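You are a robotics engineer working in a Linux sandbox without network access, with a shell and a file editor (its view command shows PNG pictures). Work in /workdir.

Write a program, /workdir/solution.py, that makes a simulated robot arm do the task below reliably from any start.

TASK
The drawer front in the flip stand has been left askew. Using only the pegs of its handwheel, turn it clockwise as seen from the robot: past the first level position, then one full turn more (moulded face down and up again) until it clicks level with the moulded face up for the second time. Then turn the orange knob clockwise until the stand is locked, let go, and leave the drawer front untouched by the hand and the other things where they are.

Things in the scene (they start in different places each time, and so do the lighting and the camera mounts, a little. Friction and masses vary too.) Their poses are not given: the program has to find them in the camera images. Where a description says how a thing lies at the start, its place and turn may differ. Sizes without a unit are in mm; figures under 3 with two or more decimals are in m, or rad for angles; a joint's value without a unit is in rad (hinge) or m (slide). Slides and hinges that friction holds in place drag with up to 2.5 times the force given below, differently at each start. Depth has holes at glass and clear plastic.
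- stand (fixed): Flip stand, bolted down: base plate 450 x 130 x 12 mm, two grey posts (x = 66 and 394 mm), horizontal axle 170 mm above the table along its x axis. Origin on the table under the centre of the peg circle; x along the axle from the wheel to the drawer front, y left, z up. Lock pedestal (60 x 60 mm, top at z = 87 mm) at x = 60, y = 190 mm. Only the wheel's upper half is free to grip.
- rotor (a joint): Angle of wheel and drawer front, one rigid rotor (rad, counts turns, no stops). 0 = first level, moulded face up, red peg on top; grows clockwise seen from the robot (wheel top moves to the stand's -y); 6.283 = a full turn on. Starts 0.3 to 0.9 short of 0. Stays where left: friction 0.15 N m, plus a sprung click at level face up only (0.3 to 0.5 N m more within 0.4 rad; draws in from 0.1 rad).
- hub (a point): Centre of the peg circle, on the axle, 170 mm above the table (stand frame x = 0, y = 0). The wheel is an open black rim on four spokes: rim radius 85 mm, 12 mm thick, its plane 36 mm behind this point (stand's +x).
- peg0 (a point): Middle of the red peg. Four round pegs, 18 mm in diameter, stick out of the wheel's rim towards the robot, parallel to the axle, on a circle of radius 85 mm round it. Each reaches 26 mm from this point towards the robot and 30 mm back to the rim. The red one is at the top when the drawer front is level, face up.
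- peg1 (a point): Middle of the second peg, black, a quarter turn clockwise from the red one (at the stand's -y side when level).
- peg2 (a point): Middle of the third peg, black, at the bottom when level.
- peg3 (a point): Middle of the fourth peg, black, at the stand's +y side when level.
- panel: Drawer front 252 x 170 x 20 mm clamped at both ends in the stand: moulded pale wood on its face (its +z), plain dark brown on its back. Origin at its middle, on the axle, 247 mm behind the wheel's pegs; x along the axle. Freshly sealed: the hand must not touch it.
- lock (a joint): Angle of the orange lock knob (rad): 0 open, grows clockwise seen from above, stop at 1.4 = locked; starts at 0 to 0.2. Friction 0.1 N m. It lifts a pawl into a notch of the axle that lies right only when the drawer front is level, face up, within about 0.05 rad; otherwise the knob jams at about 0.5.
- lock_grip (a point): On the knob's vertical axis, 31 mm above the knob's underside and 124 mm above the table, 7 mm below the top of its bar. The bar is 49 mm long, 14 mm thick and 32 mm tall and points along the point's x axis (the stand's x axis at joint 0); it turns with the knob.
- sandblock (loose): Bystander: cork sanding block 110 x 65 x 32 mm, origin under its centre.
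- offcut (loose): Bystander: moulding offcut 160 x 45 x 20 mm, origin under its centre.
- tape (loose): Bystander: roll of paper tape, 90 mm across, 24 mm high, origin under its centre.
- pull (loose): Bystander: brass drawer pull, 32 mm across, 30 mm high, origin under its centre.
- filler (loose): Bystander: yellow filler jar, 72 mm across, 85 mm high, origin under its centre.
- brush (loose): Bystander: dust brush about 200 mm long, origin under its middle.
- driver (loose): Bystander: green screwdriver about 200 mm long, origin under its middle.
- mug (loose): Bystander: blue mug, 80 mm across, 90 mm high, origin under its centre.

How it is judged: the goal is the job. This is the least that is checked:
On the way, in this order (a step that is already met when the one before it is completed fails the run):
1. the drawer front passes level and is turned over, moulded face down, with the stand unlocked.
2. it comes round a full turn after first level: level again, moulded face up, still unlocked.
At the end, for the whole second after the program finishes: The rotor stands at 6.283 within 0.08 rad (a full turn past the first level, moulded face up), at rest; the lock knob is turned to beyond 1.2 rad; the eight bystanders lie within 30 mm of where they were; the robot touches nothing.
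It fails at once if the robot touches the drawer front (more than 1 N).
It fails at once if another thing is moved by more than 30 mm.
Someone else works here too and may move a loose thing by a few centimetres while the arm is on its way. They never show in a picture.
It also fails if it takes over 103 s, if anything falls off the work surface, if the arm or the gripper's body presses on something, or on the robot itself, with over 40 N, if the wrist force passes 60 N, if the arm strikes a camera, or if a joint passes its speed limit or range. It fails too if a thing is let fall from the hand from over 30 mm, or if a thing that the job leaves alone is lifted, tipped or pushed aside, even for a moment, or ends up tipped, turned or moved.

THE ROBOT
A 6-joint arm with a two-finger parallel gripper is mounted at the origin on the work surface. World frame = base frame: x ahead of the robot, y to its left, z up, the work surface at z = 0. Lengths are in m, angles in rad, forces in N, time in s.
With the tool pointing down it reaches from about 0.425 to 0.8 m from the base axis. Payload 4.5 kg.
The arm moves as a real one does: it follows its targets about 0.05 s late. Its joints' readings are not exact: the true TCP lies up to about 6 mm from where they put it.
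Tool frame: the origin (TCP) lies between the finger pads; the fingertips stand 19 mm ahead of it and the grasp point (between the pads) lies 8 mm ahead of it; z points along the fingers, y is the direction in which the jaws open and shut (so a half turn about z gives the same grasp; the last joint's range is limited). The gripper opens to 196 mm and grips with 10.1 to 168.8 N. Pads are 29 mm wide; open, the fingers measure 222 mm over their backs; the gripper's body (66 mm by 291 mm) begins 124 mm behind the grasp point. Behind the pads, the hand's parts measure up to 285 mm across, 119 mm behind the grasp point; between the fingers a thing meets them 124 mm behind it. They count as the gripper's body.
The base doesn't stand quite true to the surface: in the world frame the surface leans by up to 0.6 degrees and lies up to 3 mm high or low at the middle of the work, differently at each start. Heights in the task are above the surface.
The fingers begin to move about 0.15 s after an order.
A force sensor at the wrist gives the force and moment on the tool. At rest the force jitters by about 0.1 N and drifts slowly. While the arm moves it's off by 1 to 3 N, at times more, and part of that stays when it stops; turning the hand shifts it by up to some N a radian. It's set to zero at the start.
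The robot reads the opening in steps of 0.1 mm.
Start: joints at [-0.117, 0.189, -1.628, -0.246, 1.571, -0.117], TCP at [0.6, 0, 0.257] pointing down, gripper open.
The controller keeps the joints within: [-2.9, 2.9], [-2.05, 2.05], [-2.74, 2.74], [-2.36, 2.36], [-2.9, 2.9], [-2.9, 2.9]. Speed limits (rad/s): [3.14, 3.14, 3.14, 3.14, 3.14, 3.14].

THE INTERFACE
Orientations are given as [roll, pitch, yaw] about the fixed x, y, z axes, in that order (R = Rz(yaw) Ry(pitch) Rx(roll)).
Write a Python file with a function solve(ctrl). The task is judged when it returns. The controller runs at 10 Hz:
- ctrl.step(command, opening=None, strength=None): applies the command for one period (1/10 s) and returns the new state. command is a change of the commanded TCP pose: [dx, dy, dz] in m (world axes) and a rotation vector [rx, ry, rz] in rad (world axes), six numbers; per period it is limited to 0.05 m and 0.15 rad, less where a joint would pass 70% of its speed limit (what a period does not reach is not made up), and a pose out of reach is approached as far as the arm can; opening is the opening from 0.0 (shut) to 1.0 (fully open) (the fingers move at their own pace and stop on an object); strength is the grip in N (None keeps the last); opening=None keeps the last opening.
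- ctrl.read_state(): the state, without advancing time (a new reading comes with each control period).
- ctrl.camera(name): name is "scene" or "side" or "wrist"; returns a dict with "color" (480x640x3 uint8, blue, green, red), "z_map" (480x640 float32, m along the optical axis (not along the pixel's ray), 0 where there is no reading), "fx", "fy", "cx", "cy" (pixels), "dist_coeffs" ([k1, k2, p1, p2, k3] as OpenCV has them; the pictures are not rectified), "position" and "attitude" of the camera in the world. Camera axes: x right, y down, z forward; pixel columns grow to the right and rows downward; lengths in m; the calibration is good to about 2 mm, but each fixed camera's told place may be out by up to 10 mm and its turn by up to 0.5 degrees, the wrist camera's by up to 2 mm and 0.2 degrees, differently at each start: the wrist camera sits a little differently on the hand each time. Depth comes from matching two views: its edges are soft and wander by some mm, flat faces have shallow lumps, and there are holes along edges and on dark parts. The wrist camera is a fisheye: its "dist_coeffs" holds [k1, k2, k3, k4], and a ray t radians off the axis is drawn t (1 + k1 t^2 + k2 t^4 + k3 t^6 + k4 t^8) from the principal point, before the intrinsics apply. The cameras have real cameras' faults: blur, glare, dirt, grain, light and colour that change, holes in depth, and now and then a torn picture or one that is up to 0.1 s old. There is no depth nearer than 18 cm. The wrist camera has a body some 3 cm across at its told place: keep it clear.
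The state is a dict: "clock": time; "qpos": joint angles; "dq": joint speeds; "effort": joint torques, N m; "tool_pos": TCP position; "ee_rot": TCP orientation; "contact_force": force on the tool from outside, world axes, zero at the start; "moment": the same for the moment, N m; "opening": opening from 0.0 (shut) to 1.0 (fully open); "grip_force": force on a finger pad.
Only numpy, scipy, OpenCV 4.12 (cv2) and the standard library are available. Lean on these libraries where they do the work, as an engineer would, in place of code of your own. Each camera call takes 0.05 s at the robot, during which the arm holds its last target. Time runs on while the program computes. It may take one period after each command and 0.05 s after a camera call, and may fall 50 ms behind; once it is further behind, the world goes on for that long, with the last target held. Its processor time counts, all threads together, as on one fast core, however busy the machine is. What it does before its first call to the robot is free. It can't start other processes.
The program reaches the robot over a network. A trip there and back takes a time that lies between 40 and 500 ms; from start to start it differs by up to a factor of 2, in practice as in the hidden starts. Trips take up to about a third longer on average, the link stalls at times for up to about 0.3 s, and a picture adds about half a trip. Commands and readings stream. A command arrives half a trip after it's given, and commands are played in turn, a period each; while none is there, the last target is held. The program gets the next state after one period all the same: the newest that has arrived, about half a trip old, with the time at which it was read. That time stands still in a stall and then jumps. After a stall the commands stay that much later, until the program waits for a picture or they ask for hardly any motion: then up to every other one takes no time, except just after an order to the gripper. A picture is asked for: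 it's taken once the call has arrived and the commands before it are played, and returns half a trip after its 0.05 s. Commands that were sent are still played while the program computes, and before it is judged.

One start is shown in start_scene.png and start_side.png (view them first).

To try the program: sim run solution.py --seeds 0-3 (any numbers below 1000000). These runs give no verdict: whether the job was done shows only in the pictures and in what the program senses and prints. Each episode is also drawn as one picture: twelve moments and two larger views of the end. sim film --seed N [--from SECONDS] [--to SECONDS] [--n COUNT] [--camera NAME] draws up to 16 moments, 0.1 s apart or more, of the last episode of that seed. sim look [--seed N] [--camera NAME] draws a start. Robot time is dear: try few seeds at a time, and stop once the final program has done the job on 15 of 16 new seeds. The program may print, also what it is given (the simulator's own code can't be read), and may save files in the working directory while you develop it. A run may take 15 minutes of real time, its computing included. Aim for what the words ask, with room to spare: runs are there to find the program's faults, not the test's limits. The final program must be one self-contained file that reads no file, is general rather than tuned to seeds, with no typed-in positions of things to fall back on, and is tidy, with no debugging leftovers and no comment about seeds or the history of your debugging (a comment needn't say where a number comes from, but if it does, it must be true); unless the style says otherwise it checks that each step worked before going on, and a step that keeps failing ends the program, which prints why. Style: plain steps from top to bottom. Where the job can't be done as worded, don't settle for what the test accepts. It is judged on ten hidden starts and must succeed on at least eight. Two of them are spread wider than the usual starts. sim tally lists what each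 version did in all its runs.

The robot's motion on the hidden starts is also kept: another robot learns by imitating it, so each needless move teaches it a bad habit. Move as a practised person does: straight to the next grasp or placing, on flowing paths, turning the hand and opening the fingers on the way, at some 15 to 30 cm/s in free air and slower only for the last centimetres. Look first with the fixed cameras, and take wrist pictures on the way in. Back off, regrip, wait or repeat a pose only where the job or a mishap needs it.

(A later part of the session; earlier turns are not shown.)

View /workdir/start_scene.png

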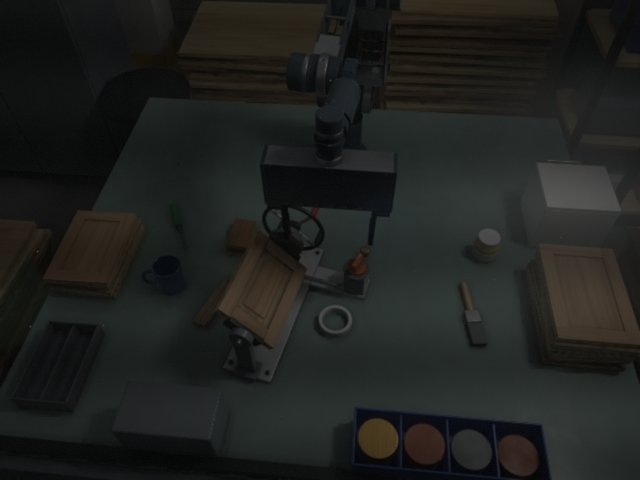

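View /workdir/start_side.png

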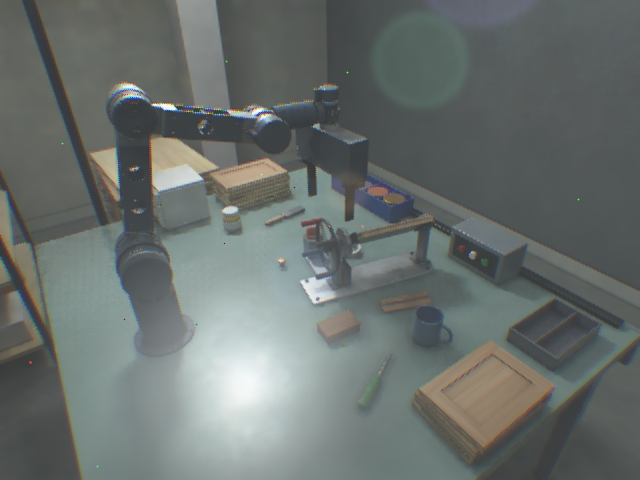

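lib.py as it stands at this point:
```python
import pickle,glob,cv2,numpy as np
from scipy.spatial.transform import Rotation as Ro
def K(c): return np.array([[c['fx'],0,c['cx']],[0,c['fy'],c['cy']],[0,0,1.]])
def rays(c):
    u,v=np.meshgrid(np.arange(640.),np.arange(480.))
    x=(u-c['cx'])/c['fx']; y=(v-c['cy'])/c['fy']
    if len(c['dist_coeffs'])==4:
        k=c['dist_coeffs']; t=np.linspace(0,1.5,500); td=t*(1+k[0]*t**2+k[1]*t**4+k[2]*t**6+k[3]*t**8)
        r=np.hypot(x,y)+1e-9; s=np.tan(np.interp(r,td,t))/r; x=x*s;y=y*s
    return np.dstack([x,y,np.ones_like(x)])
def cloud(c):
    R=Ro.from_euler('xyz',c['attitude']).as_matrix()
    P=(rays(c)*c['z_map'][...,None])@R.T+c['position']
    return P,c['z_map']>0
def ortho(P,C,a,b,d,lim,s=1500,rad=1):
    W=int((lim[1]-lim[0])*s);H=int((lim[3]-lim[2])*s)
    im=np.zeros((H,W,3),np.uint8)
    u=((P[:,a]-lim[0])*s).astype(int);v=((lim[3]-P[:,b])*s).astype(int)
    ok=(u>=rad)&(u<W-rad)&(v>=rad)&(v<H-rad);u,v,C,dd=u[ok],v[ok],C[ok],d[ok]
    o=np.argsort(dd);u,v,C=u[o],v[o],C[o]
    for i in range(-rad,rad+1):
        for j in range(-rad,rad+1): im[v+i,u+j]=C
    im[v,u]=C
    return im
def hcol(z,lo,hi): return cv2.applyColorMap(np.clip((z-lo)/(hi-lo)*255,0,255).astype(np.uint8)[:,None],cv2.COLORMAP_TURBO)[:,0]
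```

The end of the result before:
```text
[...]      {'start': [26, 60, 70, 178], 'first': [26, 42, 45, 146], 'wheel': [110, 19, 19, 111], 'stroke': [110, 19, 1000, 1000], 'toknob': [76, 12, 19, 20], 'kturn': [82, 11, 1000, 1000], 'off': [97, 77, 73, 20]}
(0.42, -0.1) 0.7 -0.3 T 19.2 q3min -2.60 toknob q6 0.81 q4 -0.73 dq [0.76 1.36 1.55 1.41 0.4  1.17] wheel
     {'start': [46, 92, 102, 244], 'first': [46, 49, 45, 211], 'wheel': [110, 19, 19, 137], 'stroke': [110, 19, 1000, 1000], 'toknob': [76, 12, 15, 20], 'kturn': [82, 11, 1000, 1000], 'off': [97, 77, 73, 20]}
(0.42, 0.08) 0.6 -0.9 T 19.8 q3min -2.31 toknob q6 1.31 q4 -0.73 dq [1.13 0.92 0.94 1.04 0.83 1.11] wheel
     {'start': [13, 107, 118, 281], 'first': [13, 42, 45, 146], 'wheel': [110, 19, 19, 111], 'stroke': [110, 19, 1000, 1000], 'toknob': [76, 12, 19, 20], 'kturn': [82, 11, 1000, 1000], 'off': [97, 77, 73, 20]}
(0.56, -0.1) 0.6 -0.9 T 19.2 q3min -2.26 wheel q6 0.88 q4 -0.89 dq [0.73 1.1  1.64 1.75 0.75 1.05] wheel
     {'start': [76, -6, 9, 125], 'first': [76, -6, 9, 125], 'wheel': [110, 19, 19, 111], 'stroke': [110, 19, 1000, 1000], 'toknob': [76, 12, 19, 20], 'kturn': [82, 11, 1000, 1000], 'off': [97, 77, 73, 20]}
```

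```bash
cd /workdir; sim run dev.py --seeds 0; cat > lg.py <<'E'
from lib import *
import sys
np.set_printoptions(precision=1,suppress=True,linewidth=190)
f=sys.argv[1] if len(sys.argv)>1 else sorted(glob.glob('data/run_*'))[-1]
log,pics,fits=pickle.load(open(f,'rb')); o,q,_,_=fits[1]; R=Ro.from_quat(q); cp=log[0][3]['tool_pos'].copy()
for i,(c,op,fo,s) in enumerate(log):
    cp=cp+c[:3]
    print(i,'%.2f'%s['clock'],R.inv().apply(cp-o)*1000,R.inv().apply(s['tool_pos']-o)*1000,'v%.0f'%(np.linalg.norm(c[:3])*1000),'F',R.inv().apply(s['contact_force']),'Mz%.2f'%s['moment'][2],'gap %.1f g %.1f'%(s['opening']*196,s['grip_force']),'' if op is None else 'ORDER %.2f'%op,[n for n,k,_ in pics if k==i+1] or '')
E
python3 lg.py
```

```text
seed 0: ran (20.52 s, 0.39 s of it while the program computed)
  peaks (forces smoothed over 0.04 s; joint_speed as a share of its limit): {'wrist_N': 13.99, 'joint_speed': 0.37}
  printed:
    fit [0.446, 0.053, 0.0, -0.4755, -0.6062, 0.1] cpu 0.20
    fit [0.4533, 0.0522, 0.0075, -0.4567, -0.6088, 0.0847] cpu 0.09
    The drawer front starts at -0.61 rad.
    fit None cpu 0.05
    fit None cpu 0.36
    fit None cpu 0.30
    Stopped: the wrist pictures don't show the stand as expected.
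    final
    data/run_1799215975599.pkl
seed 0 drawn, picture: /workdir/pics/film_4_0.png
1 run
0 0.27 [155.6  20.  252.5] [155.6  20.  249. ] v3 F [ 0.  -0.1 -0.1] Mz-0.01 gap 196.0 g 0.0  
1 0.42 [155.7  20.1 262.8] [155.7  20.  251.1] v10 F [-0.5 -0.3 -0.6] Mz0.00 gap 196.0 g 0.0  
2 0.53 [155.5  20.4 280. ] [155.6  20.1 260.7] v17 F [-0.7  0.4 -3.8] Mz0.01 gap 196.0 g 0.0  
3 0.62 [153.5  21.3 304. ] [155.6  20.2 275.3] v24 F [-1.  -0.5 -2. ] Mz0.00 gap 196.0 g 0.0 ORDER 0.29 
4 0.72 [146.   24.  326.6] [154.5  20.7 295.5] v24 F [-0.3 -1.2 -1.4] Mz-0.01 gap 196.0 g 0.0  
5 0.82 [128.1  30.2 340.7] [149.3  22.8 319.3] v24 F [-0.1 -1.1 -0.9] Mz-0.02 gap 188.5 g 0.0  
6 0.93 [105.6  37.8 344.3] [135.4  27.8 337.1] v24 F [ 1.2 -0.6 -1.1] Mz-0.02 gap 168.5 g 0.0  
7 1.02 [ 82.8  45.4 342.9] [114.5  35.4 345.2] v24 F [2.6 2.3 0.5] Mz-0.01 gap 146.5 g 0.0  
8 1.12 [ 60.2  52.8 339.1] [ 91.5  43.3 345.5] v24 F [ 0.7  1.1 -0.3] Mz-0.01 gap 124.5 g 0.0  
9 1.23 [ 37.8  60.  333.7] [ 68.6  50.8 342.1] v24 F [ 1.7  0.6 -0.9] Mz-0.01 gap 102.3 g 0.0  
10 1.32 [ 15.7  66.8 326.8] [ 46.1  58.1 337.1] v24 F [ 0.5 -0.2 -1.4] Mz-0.01 gap 80.2 g 0.0  
11 1.43 [ -5.7  72.6 317.5] [ 23.9  65.1 330.7] v24 F [ 2.3 -0.2 -3. ] Mz-0.01 gap 60.7 g 0.0  
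12 1.52 [-18.2  73.8 306.2] [  4.1  70.8 323.2] v17 F [ 2.5  1.8 -1.8] Mz0.00 gap 56.7 g 0.0  
13 1.62 [-20.2  71.2 296.5] [-13.7  74.2 312.4] v10 F [ 1.7  1.2 -0. ] Mz-0.01 gap 56.1 g 0.0  
14 1.73 [-20.3  70.  293.3] [-19.9  72.6 301.6] v3 F [ 1.8  0.8 -2.4] Mz-0.02 gap 56.0 g 0.0  ['wrist']
15 2.01 [-18.9  68.9 290.7] [-20.2  70.3 293.8] v3 F [ 2.1  0.1 -1.7] Mz-0.00 gap 56.0 g 0.0  
16 2.11 [-14.8  65.5 283.1] [-19.   69.6 291.6] v9 F [ 1.6  0.6 -1.2] Mz-0.01 gap 56.0 g 0.0  
17 2.21 [ -8.6  59.8 270.1] [-15.6  66.8 285.2] v16 F [ 0.5 -0.3 -0.6] Mz-0.00 gap 56.0 g 0.0  
18 2.31 [ -4.5  54.3 256.2] [ -9.8  61.7 273.6] v15 F [ 2.2  0.7 -0. ] Mz0.03 gap 56.0 g 0.0  
19 2.39 [ -4.   51.2 247.5] [ -5.8  56.8 261.9] v9 F [ 2.4 -1.  -2.1] Mz-0.01 gap 56.0 g 0.0 ORDER 0.00 
20 2.51 [ -4.   50.2 244.5] [ -4.   52.  249.8] v3 F [ 2.  -1.2 -2.3] Mz0.01 gap 56.0 g 0.0  
21 2.61 [ -4.   50.2 244.5] [ -4.1  50.3 244.8] v0 F [ 2.3 -0.5 -2.5] Mz-0.01 gap 50.0 g 0.0  
22 2.71 [ -4.   50.2 244.5] [ -3.9  50.2 244.3] v0 F [ 2.3 -0.3 -1.7] Mz-0.00 gap 30.2 g 0.0  
23 2.80 [ -4.   50.2 244.5] [ -3.9  50.6 244.6] v0 F [-0.3  0.2 -2.8] Mz-0.30 gap 17.7 g 15.5  
24 2.91 [ -4.   48.4 245.7] [ -3.9  50.6 244.6] v2 F [ 0.   0.9 -2.4] Mz-0.25 gap 17.7 g 15.0  
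25 3.00 [ -4.   42.9 249. ] [ -3.9  49.6 245.3] v6 F [ 3.7  3.7 -4.6] Mz0.04 gap 17.7 g 15.0  
26 3.11 [ -4.   33.2 253.7] [ -3.9  45.5 248. ] v11 F [ 3.9  6.4 -4.4] Mz0.02 gap 17.7 g 15.0  
27 3.21 [ -4.   18.8 258.1] [ -3.9  37.7 252.5] v15 F [ 4.1  6.5 -3.5] Mz0.05 gap 17.7 g 15.0  
28 3.31 [ -4.    3.8 260. ] [ -3.9  25.7 257.4] v15 F [ 4.4  9.  -0.8] Mz-0.07 gap 17.7 g 15.1  
29 3.41 [ -4.  -11.2 259.3] [ -3.9  11.1 260.9] v15 F [-3.   6.9  6.8] Mz-0.18 gap 17.7 g 15.0  
30 3.50 [ -4.  -25.9 256.1] [ -3.8  -2.7 261.4] v15 F [-1.  11.7  6.1] Mz-0.09 gap 17.7 g 15.1  
31 3.61 [ -4.  -39.8 250.4] [ -3.8 -18.7 259.3] v15 F [-2.4  7.3  5.1] Mz-0.08 gap 17.7 g 15.1  
32 3.71 [ -4.  -49.1 244.9] [ -3.7 -34.1 253.8] v11 F [0.3 2.6 4.9] Mz-0.03 gap 17.7 g 15.0  
33 3.81 [ -4.  -54.3 241.1] [ -3.7 -45.2 248.1] v6 F [-0.4  4.2  5.7] Mz0.07 gap 17.7 g 15.0  
34 3.91 [ -4.  -56.  239.8] [ -3.7 -51.6 243.9] v2 F [-0.8  4.3  5.7] Mz0.11 gap 17.7 g 15.0  
35 4.01 [ -4.  -56.  239.8] [ -3.7 -55.  241.2] v0 F [-0.6  3.6  5.4] Mz0.08 gap 17.7 g 15.0 ORDER 0.29 
36 4.11 [ -4.  -56.  239.8] [ -3.7 -55.8 240.4] v0 F [-0.4  3.1  5.8] Mz0.05 gap 17.7 g 15.0  
37 4.21 [ -4.  -56.  239.8] [ -3.8 -56.3 240.1] v0 F [2.5 0.1 1. ] Mz-0.03 gap 22.6 g 0.0  
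38 4.31 [ -4.  -56.7 243.2] [ -3.9 -56.5 239.9] v4 F [2.5 0.4 0.7] Mz-0.03 gap 41.7 g 0.0  
39 4.41 [ -4.  -58.6 253.5] [ -4.3 -56.9 240.7] v11 F [ 1.5  0.6 -0.1] Mz-0.04 gap 54.2 g 0.0  
40 4.51 [ -4.  -60.2 271. ] [ -4.5 -58.1 247.7] v17 F [ 2.5  0.4 -0.6] Mz-0.04 gap 55.8 g 0.0  
41 4.61 [ -4.  -48.4 291. ] [ -4.2 -60.3 262.1] v23 F [ 2.5  0.5 -0.2] Mz-0.04 gap 56.0 g 0.0  
42 4.71 [ -4.  -24.8 297.1] [ -3.9 -55.1 281.8] v24 F [ 2.9 -3.2  0.7] Mz-0.06 gap 56.0 g 0.0  
43 4.81 [ -4.   -0.3 297.5] [ -2.7 -36.4 296.4] v25 F [ 3.8 -2.8  2. ] Mz-0.04 gap 56.0 g 0.0  
44 4.91 [ -4.   24.1 295.4] [ -3.  -11.8 298.8] v25 F [ 4.3 -0.4  0.7] Mz-0.02 gap 56.0 g 0.0  
45 5.02 [ -4.   48.2 290.7] [ -3.3  14.9 297.1] v25 F [ 4.3 -1.2 -0.8] Mz-0.02 gap 56.0 g 0.0  
46 5.11 [ -4.   70.5 280.8] [ -3.2  37.2 293.8] v24 F [ 1.5 -1.6 -2.1] Mz0.02 gap 56.0 g 0.0  
47 5.22 [ -4.   78.1 259. ] [ -2.9  62.3 285.7] v23 F [ 5.2 -1.5 -0.5] Mz0.02 gap 56.0 g 0.0  
48 5.31 [ -4.   72.6 242.4] [ -3.   75.2 269.8] v17 F [ 4.  -0.4 -2. ] Mz0.03 gap 56.0 g 0.0  
49 5.41 [ -4.   68.4 232.8] [ -4.3  74.8 248.7] v11 F [ 0.4  1.3 -5.4] Mz-0.01 gap 56.0 g 0.0 ORDER 0.00 
50 5.50 [ -4.   66.9 229.6] [ -4.2  70.3 237.2] v4 F [ 1.8 -1.1 -2.9] Mz0.01 gap 56.0 g 0.0  
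51 5.61 [ -4.   66.9 229.6] [ -4.2  67.1 230.2] v0 F [ 1.8 -0.5 -2.7] Mz0.00 gap 51.2 g 0.0  
52 5.71 [ -4.   66.9 229.6] [ -3.9  66.8 229.5] v0 F [ 2.8 -0.7 -1.8] Mz0.03 gap 32.0 g 0.0  
53 5.81 [ -4.   66.9 229.6] [ -3.8  67.5 229.9] v0 F [ 0.3  1.  -3.2] Mz-0.20 gap 17.7 g 15.4  
54 5.91 [ -4.   65.5 231.1] [ -3.8  67.5 229.9] v2 F [ 0.3  1.3 -3.2] Mz-0.25 gap 17.7 g 15.0  
55 6.02 [ -4.   61.3 235.5] [ -3.8  66.7 230.9] v6 F [ 2.8  5.8 -4.3] Mz0.02 gap 17.7 g 15.0  
56 6.10 [ -4.   53.5 242.1] [ -3.8  64.4 233.4] v10 F [ 3.6  7.3 -4. ] Mz0.11 gap 17.7 g 15.0  
57 6.21 [ -4.   41.5 249.8] [ -3.8  58.1 239.6] v14 F [ 3.   6.5 -2.6] Mz0.06 gap 17.7 g 15.0  
58 6.30 [ -4.   28.4 255.4] [ -3.8  49.3 246.6] v14 F [ 2.1  7.5 -0.5] Mz-0.04 gap 17.7 g 15.1  
59 6.41 [ -4.   14.6 258.9] [ -3.8  35.9 254.3] v14 F [0.7 8.8 2.5] Mz-0.15 gap 17.7 g 15.1  
60 6.50 [ -4.    0.4 260. ] [ -3.8  23.9 258.9] v14 F [-2.9  8.6  6.7] Mz-0.23 gap 17.7 g 15.1  
61 6.61 [ -4.  -13.8 258.9] [ -3.7   8.5 261.5] v14 F [-1.1  7.3  5.6] Mz-0.16 gap 17.7 g 15.1  
62 6.71 [ -4.  -27.6 255.5] [ -3.7  -6.1 261.2] v14 F [0.9 7.5 7.2] Mz-0.11 gap 17.7 g 15.1  
63 6.79 [ -4.  -40.7 249.9] [ -3.6 -18.  259.3] v14 F [-0.7  5.6  6.3] Mz-0.07 gap 17.7 g 15.0  
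64 6.90 [ -4.  -49.5 244.7] [ -3.6 -32.9 254.4] v10 F [-1.2  5.   8.9] Mz-0.00 gap 17.7 g 15.0  
65 7.01 [ -4.  -54.4 241.1] [ -3.6 -45.1 248.2] v6 F [-0.1  3.6  6.6] Mz0.02 gap 17.7 g 15.0  
66 7.11 [ -4.  -56.  239.8] [ -3.6 -51.9 243.7] v2 F [-0.6  3.9  6.3] Mz0.03 gap 17.7 g 15.0  
67 7.21 [ -4.  -56.  239.8] [ -3.6 -55.1 241.2] v0 F [0.3 3.4 5.6] Mz0.01 gap 17.7 g 15.0 ORDER 0.29 
68 7.31 [ -4.  -56.  239.8] [ -3.6 -55.9 240.4] v0 F [0.6 2.5 6. ] Mz0.01 gap 17.7 g 15.0  
69 7.40 [ -4.  -56.  239.8] [ -3.7 -56.2 240.2] v0 F [2.1 0.1 1.3] Mz-0.04 gap 21.2 g 0.0  
70 7.51 [ -4.  -56.7 243.2] [ -3.9 -56.4 239.8] v4 F [2.4 0.3 0.7] Mz-0.05 gap 41.7 g 0.0  
71 7.61 [ -4.  -58.6 253.5] [ -4.4 -56.8 240.7] v11 F [ 2.2  0.4 -0.4] Mz-0.02 gap 54.2 g 0.0  
72 7.71 [ -4.  -60.2 271. ] [ -4.6 -57.9 247.7] v17 F [ 1.5  1.  -0.3] Mz-0.02 gap 55.8 g 0.0  
73 7.81 [ -4.  -48.4 291. ] [ -4.3 -60.  262.1] v23 F [ 2.8  0.9 -0.9] Mz-0.05 gap 56.0 g 0.0  
74 7.91 [ -4.  -24.8 297.1] [ -4.  -54.9 281.9] v24 F [1.5 0.2 1.6] Mz-0.05 gap 56.0 g 0.0  
75 8.01 [ -4.   -0.3 297.5] [ -2.8 -36.2 296.4] v25 F [ 3.2 -2.6  1.8] Mz-0.05 gap 56.0 g 0.0  
76 8.11 [ -4.   24.1 295.4] [ -3.2 -11.5 298.8] v25 F [ 2.7 -0.9  1.5] Mz-0.01 gap 56.0 g 0.0  
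77 8.21 [ -4.   48.2 290.7] [ -3.4  13.1 297.4] v25 F [ 0.3 -0.4  0.6] Mz-0.02 gap 56.0 g 0.0  
78 8.30 [ -4.   70.5 280.8] [ -3.3  35.4 294.2] v24 F [ 3.9 -0.8 -0.3] Mz-0.01 gap 56.0 g 0.0  
79 8.39 [ -4.   78.1 259. ] [ -3.1  56.9 288.1] v23 F [ 3.  -0.8  1.5] Mz0.01 gap 56.0 g 0.0  
80 8.50 [ -4.   72.6 242.4] [ -3.2  74.7 271.6] v17 F [ 2.3  1.4 -0. ] Mz0.01 gap 56.0 g 0.0  
81 8.61 [ -4.   68.4 232.8] [ -4.6  74.9 248.7] v11 F [ 2.1 -0.6 -5.4] Mz-0.03 gap 56.0 g 0.0 ORDER 0.00 
82 8.71 [ -4.   66.9 229.6] [ -4.4  70.1 236.3] v4 F [ 2.8 -1.1 -1.7] Mz0.00 gap 56.0 g 0.0  
83 8.80 [ -4.   66.9 229.6] [ -4.4  67.3 230.4] v0 F [ 2.3 -0.7 -3.5] Mz0.00 gap 52.4 g 0.0  
84 8.89 [ -4.   66.9 229.6] [ -4.   66.8 229.3] v0 F [ 2.1 -0.9 -2.4] Mz0.00 gap 35.6 g 0.0  
85 9.00 [ -4.   66.9 229.6] [ -3.9  67.6 229.9] v0 F [ 0.1  1.3 -1.4] Mz-0.30 gap 17.7 g 14.2  
86 9.11 [ -4.   65.5 231.1] [ -3.9  67.6 229.9] v2 F [-0.2  1.  -2.7] Mz-0.33 gap 17.7 g 15.0  
87 9.21 [ -4.   61.3 235.5] [ -3.9  66.8 230.7] v6 F [ 2.6  4.7 -4.2] Mz-0.02 gap 17.7 g 15.0  
88 9.31 [ -4.   53.5 242.1] [ -3.9  64.1 233.8] v10 F [ 3.3  5.8 -4.6] Mz0.03 gap 17.7 g 15.0  
89 9.41 [ -4.   41.5 249.8] [ -3.9  58.1 239.6] v14 F [ 2.5  7.1 -1.4] Mz0.01 gap 17.7 g 15.0  
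90 9.45 [ -4.   28.4 255.4] [ -3.9  54.7 242.5] v14 F [ 3.8 12.7 -0.7] Mz0.06 gap 17.7 g 15.1  
91 9.61 [ -4.   14.6 258.9] [ -3.9  35.9 254.3] v14 F [2.4 9.4 4.8] Mz-0.18 gap 17.7 g 15.1  
92 9.71 [ -4.    0.4 260. ] [ -3.9  22.8 259.3] v14 F [-2.8  9.4  7.2] Mz-0.24 gap 17.7 g 15.1  
93 9.81 [ -4.  -13.8 258.9] [ -3.8   8.5 261.4] v14 F [-1.   7.3  5.6] Mz-0.18 gap 17.7 g 15.1  
94 9.91 [ -4.  -27.6 255.5] [ -3.7  -6.1 261.2] v14 F [-1.6  7.5  5.1] Mz-0.11 gap 17.7 g 15.0  
95 10.01 [ -4.  -40.7 249.9] [ -3.7 -20.3 258.6] v14 F [-2.2  6.7  4.7] Mz-0.05 gap 17.7 g 15.0  
96 10.11 [ -4.  -49.5 244.7] [ -3.7 -34.  253.9] v10 F [-0.   5.   6.2] Mz0.01 gap 17.7 g 15.0  
97 10.21 [ -4.  -54.4 241.1] [ -3.7 -45.1 248.2] v6 F [-1.6  4.   5.7] Mz0.04 gap 17.7 g 15.0  
98 10.31 [ -4.  -56.  239.8] [ -3.7 -51.9 243.6] v2 F [-0.   2.8  5.9] Mz0.04 gap 17.7 g 15.0  
99 10.41 [ -4.  -56.  239.8] [ -3.7 -55.1 241.1] v0 F [-0.3  3.2  5.7] Mz0.02 gap 17.7 g 15.0 ORDER 0.29 
100 10.51 [ -4.  -56.  239.8] [ -3.7 -55.9 240.4] v0 F [-0.1  2.7  6.1] Mz0.04 gap 17.7 g 15.0  
101 10.61 [ -4.  -56.  239.8] [ -3.8 -56.3 240.1] v0 F [ 2.5 -0.2  0.9] Mz-0.03 gap 22.6 g 0.0  
102 10.71 [ -4.  -56.7 243.2] [ -4.  -56.4 239.8] v4 F [2.4 0.3 1. ] Mz-0.03 gap 41.7 g 0.0  
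103 10.81 [ -4.  -58.6 253.5] [ -4.3 -56.8 240.7] v11 F [ 2.1 -0.3  0.3] Mz-0.03 gap 54.2 g 0.0  
104 10.91 [ -4.  -60.2 271. ] [ -4.6 -57.9 247.7] v17 F [ 3.4  0.2 -0.3] Mz-0.04 gap 55.8 g 0.0  
105 11.01 [ -4.  -48.4 291. ] [ -4.3 -60.  262.1] v23 F [ 2.7 -0.5 -0.2] Mz-0.04 gap 56.0 g 0.0  
106 11.11 [ -4.  -24.8 297.1] [ -3.9 -54.9 281.9] v24 F [ 3.7 -3.1 -0.8] Mz-0.05 gap 56.0 g 0.0  
107 11.21 [ -4.   -0.3 297.5] [ -2.8 -36.2 296.4] v25 F [ 1.8 -0.2  1.3] Mz-0.04 gap 56.0 g 0.0  
108 11.31 [ -4.   24.1 295.4] [ -3.2 -11.5 298.8] v25 F [ 3.4 -2.   0.9] Mz-0.03 gap 56.0 g 0.0  
109 11.41 [ -4.   48.2 290.7] [ -3.4  13.1 297.3] v25 F [ 4.4 -2.  -2.3] Mz-0.02 gap 56.0 g 0.0  
110 11.51 [ -4.   70.5 280.8] [ -3.3  37.4 293.8] v24 F [ 3.2 -0.8 -2.6] Mz0.01 gap 56.0 g 0.0  
111 11.61 [ -4.   78.1 259. ] [ -3.1  60.6 286.5] v23 F [ 2.5 -1.8 -0.3] Mz0.02 gap 56.0 g 0.0  
112 11.71 [ -4.   72.6 242.4] [ -3.2  75.3 269.7] v17 F [ 2.6 -0.2  0.1] Mz0.03 gap 56.0 g 0.0  
113 11.81 [ -4.   68.4 232.8] [ -4.5  74.9 248.7] v11 F [ 1.2 -0.2 -3.5] Mz-0.01 gap 56.0 g 0.0 ORDER 0.00 
114 11.91 [ -4.   66.9 229.6] [ -4.4  70.1 236.3] v4 F [ 3.2  0.  -2. ] Mz-0.00 gap 56.0 g 0.0  
115 12.01 [ -4.   66.9 229.6] [ -4.4  67.2 230.1] v0 F [ 2.2 -1.4 -3.6] Mz-0.01 gap 51.2 g 0.0  
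116 12.10 [ -4.   66.9 229.6] [ -4.   66.8 229.4] v0 F [ 2.2 -0.8 -2.6] Mz-0.01 gap 33.8 g 0.0  
117 12.21 [ -4.   66.9 229.6] [ -3.9  67.6 229.9] v0 F [-0.1  0.8 -2.9] Mz-0.23 gap 17.7 g 15.4  
118 12.31 [ -4.   65.5 231.1] [ -3.9  67.6 229.9] v2 F [-0.5  1.3 -2.9] Mz-0.31 gap 17.7 g 15.0  
119 12.40 [ -4.   61.3 235.5] [ -3.9  66.9 230.6] v6 F [ 1.6  5.1 -4.8] Mz-0.05 gap 17.7 g 15.0  
120 12.51 [ -4.   53.5 242.1] [ -3.9  64.1 233.8] v10 F [ 2.3  7.5 -4.5] Mz0.03 gap 17.7 g 15.0  
121 12.61 [ -4.   41.5 249.8] [ -3.9  58.1 239.6] v14 F [ 1.8  8.4 -2.7] Mz-0.01 gap 17.7 g 15.0  
122 12.71 [ -4.   28.4 255.4] [ -3.9  48.4 247.2] v14 F [2.3 7.7 0.1] Mz-0.09 gap 17.7 g 15.1  
123 12.81 [ -4.   14.6 258.9] [ -3.9  35.9 254.3] v14 F [-0.5  9.2  3.1] Mz-0.19 gap 17.7 g 15.1  
124 12.91 [ -4.    0.4 260. ] [ -3.9  22.8 259.3] v14 F [-2.3  9.6  7.2] Mz-0.24 gap 17.7 g 15.1  
125 13.01 [ -4.  -13.8 258.9] [ -3.8   8.5 261.4] v14 F [0.  6.5 5.7] Mz-0.18 gap 17.7 g 15.1  
126 13.10 [ -4.  -27.6 255.5] [ -3.7  -4.9 261.2] v14 F [-1.   8.1  5.5] Mz-0.13 gap 17.7 g 15.1  
127 13.21 [ -4.  -40.7 249.9] [ -3.7 -20.4 258.6] v14 F [0.  5.7 6.5] Mz-0.06 gap 17.7 g 15.0  
128 13.29 [ -4.  -49.5 244.7] [ -3.7 -31.8 254.8] v10 F [-0.7  5.6  5.8] Mz-0.01 gap 17.7 g 15.0  
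129 13.41 [ -4.  -54.4 241.1] [ -3.7 -45.1 248.2] v6 F [0.1 4.6 5.8] Mz0.03 gap 17.7 g 15.0  
130 13.51 [ -4.  -56.  239.8] [ -3.7 -51.9 243.6] v2 F [-0.7  4.   5.6] Mz0.07 gap 17.7 g 15.0  
131 13.61 [ -4.  -56.  239.8] [ -3.7 -55.2 241.1] v0 F [0.3 3.1 5.3] Mz0.04 gap 17.7 g 15.0 ORDER 0.29 
132 13.71 [ -4.  -56.  239.8] [ -3.7 -55.9 240.4] v0 F [0.2 2.2 6.2] Mz0.03 gap 17.7 g 15.0  
133 13.80 [ -4.  -56.  239.8] [ -3.8 -56.3 240.1] v0 F [ 2.1 -0.6  1.4] Mz-0.00 gap 21.2 g 0.0  
134 13.91 [ -4.  -56.7 243.2] [ -4.  -56.4 239.8] v4 F [2.  0.3 1.4] Mz-0.03 gap 41.7 g 0.0  
135 14.01 [ -4.  -58.6 253.5] [ -4.3 -56.8 240.7] v11 F [1.9 0.3 0.6] Mz-0.03 gap 54.2 g 0.0  
136 14.11 [ -4.  -60.2 271. ] [ -4.6 -57.9 247.7] v17 F [2.2 0.6 0.7] Mz-0.03 gap 55.8 g 0.0  
137 14.21 [ -4.  -48.4 291. ] [ -4.3 -60.  262.1] v23 F [3.  0.4 0. ] Mz-0.04 gap 56.0 g 0.0  
138 14.30 [ -4.  -24.8 297.1] [ -4.  -55.8 280.1] v24 F [ 2.4 -1.5  0.2] Mz-0.04 gap 56.0 g 0.0  
139 14.41 [ -4.   -0.3 297.5] [ -2.8 -36.2 296.4] v25 F [ 5.1 -1.4  2.3] Mz-0.04 gap 56.0 g 0.0  
140 14.51 [ -4.   24.1 295.4] [ -3.2 -11.5 298.8] v25 F [ 3.  -0.3  2.2] Mz-0.02 gap 56.0 g 0.0  
141 14.61 [ -4.   48.2 290.7] [ -3.4  13.1 297.3] v25 F [ 3.4 -1.2  0.5] Mz-0.02 gap 56.0 g 0.0  
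142 14.72 [ -4.   70.5 280.8] [ -3.3  39.4 293.3] v24 F [ 3.3 -1.8 -0.7] Mz0.00 gap 56.0 g 0.0  
143 14.81 [ -4.   78.1 259. ] [ -3.1  60.6 286.5] v23 F [2.7 0.6 1.2] Mz0.01 gap 56.0 g 0.0  
144 14.91 [ -4.   72.6 242.4] [ -3.1  75.3 269.7] v17 F [ 1.9 -1.2 -1.8] Mz0.00 gap 56.0 g 0.0  
145 15.01 [ -4.   68.4 232.8] [ -4.5  74.9 248.7] v11 F [ 1.5 -0.5 -4.7] Mz-0.03 gap 56.0 g 0.0 ORDER 0.00 
146 15.11 [ -4.   66.9 229.6] [ -4.4  70.1 236.3] v4 F [ 1.6  0.1 -1.9] Mz0.01 gap 56.0 g 0.0  
147 15.20 [ -4.   66.9 229.6] [ -4.4  67.3 230.4] v0 F [ 2.3 -1.2 -3.1] Mz-0.01 gap 52.4 g 0.0  
148 15.30 [ -4.   66.9 229.6] [ -4.   66.8 229.4] v0 F [ 2.3 -0.8 -2.4] Mz0.01 gap 33.8 g 0.0  
149 15.41 [ -4.   66.9 229.6] [ -3.9  67.6 229.9] v0 F [ 0.2  0.5 -2.6] Mz-0.24 gap 17.7 g 15.4  
150 15.50 [ -4.   65.6 231. ] [ -3.9  67.6 229.9] v2 F [-0.   1.  -2.7] Mz-0.30 gap 17.7 g 15.0  
151 15.61 [ -4.   61.6 235.2] [ -3.9  66.8 230.7] v6 F [ 3.   5.3 -4.2] Mz-0.02 gap 17.7 g 15.0  
152 15.71 [ -4.   54.3 241.5] [ -3.9  64.3 233.6] v10 F [ 3.8  6.7 -3.1] Mz0.01 gap 17.7 g 15.0  
153 15.81 [ -4.  43. 249.] [ -3.9  58.6 239.1] v14 F [ 2.9  7.4 -2.5] Mz0.01 gap 17.7 g 15.0  
154 15.91 [ -4.   30.7 254.6] [ -3.9  49.4 246.5] v14 F [ 2.8 10.  -1.8] Mz-0.07 gap 17.7 g 15.1  
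155 16.01 [ -4.   17.7 258.3] [ -3.9  37.8 253.4] v14 F [0.9 9.2 2.8] Mz-0.11 gap 17.7 g 15.1  
156 16.11 [ -4.    8.1 259.7] [ -3.9  25.6 258.4] v10 F [ 0.1 11.1  6. ] Mz-0.17 gap 17.7 g 15.1  
157 16.21 [ -4.    2.3 260. ] [ -3.8  14.1 260.9] v6 F [-0.6  6.   4.5] Mz-0.21 gap 17.7 g 15.0  
158 16.31 [ -4.    0.4 260. ] [ -3.8   5.6 261.2] v2 F [-0.9  3.1  4.2] Mz-0.18 gap 17.7 g 15.0  
159 16.40 [ -4.    0.4 260. ] [ -3.9   1.9 261.1] v0 F [-1.2  5.1  4.4] Mz-0.16 gap 17.7 g 15.0 ORDER 0.29 
160 16.51 [ -4.    0.4 260. ] [ -3.8   1.6 261.1] v0 F [0.  7.5 4. ] Mz-0.15 gap 17.7 g 15.0  
161 16.61 [ -4.    0.4 260. ] [ -3.6   0.6 260.8] v0 F [ 2.3 -0.3 -0.7] Mz-0.02 gap 22.6 g 0.0  
162 16.70 [ -4.    0.7 263.6] [ -3.5   0.  260.6] v4 F [ 1.8  0.3 -0.7] Mz-0.01 gap 39.9 g 0.0  
163 16.81 [ -3.9   1.8 274.4] [ -4.   -0.2 260.8] v11 F [ 1.8  0.4 -1.6] Mz-0.02 gap 54.2 g 0.0  
164 16.90 [ -3.2   5.9 291.8] [ -4.2  -0.2 264.9] v18 F [ 3.1  0.4 -3.3] Mz-0.03 gap 55.8 g 0.0  
165 17.01 [  1.5  25.2 305.1] [ -3.6   1.9 278.9] v24 F [ 2.8 -1.5 -2.3] Mz-0.02 gap 56.0 g 0.0  
166 17.10 [  7.9  49.4 303.4] [ -1.4   9.5 295.6] v25 F [ 2.  -2.6  1.9] Mz-0.02 gap 56.0 g 0.0  
167 17.21 [ 14.2  73.  297.4] [  5.1  31.8 306.9] v25 F [ 3.5 -1.1  3.7] Mz-0.01 gap 56.0 g 0.0  
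168 17.31 [ 20.4  96.1 289.6] [ 10.6  55.6 302.8] v25 F [ 0.9 -0.9 -0.3] Mz-0.01 gap 56.0 g 0.0  
169 17.41 [ 26.5 118.8 280.6] [ 16.7  79.  295.6] v25 F [ 2.1 -0.4 -1.4] Mz-0.02 gap 56.0 g 0.0  
170 17.51 [ 32.5 141.  270.4] [ 22.9 102.  287.2] v25 F [ 2.1  0.6 -1.9] Mz-0.01 gap 56.0 g 0.0  
171 17.60 [ 38.4 162.4 258.7] [ 28.5 122.7 278.6] v25 F [ 2.   0.8 -2. ] Mz-0.02 gap 56.0 g 0.0  
172 17.71 [ 43.8 182.2 244.2] [ 35.1 146.5 267.2] v25 F [ 0.8 -0.9 -0.3] Mz-0.03 gap 56.0 g 0.0  
173 17.80 [ 47.8 196.  223.9] [ 40.4 165.9 255.8] v25 F [ 3.3 -0.   1.4] Mz-0.01 gap 56.0 g 0.0  
174 17.91 [ 48.6 198.1 206.1] [ 46.  185.7 238.5] v18 F [2.6 2.3 0.7] Mz-0.01 gap 56.0 g 0.0  
175 18.01 [ 48.6 197.4 195.4] [ 48.9 196.  218.8] v11 F [ 2.   2.3 -2. ] Mz-0.04 gap 56.0 g 0.0  
176 18.11 [ 48.6 197.1 191.8] [ 49.1 196.9 202.7] v4 F [ 2.3 -0.1 -2.7] Mz-0.01 gap 56.0 g 0.0  ['wrist', 'wrist', 'wrist', 'wrist']
```

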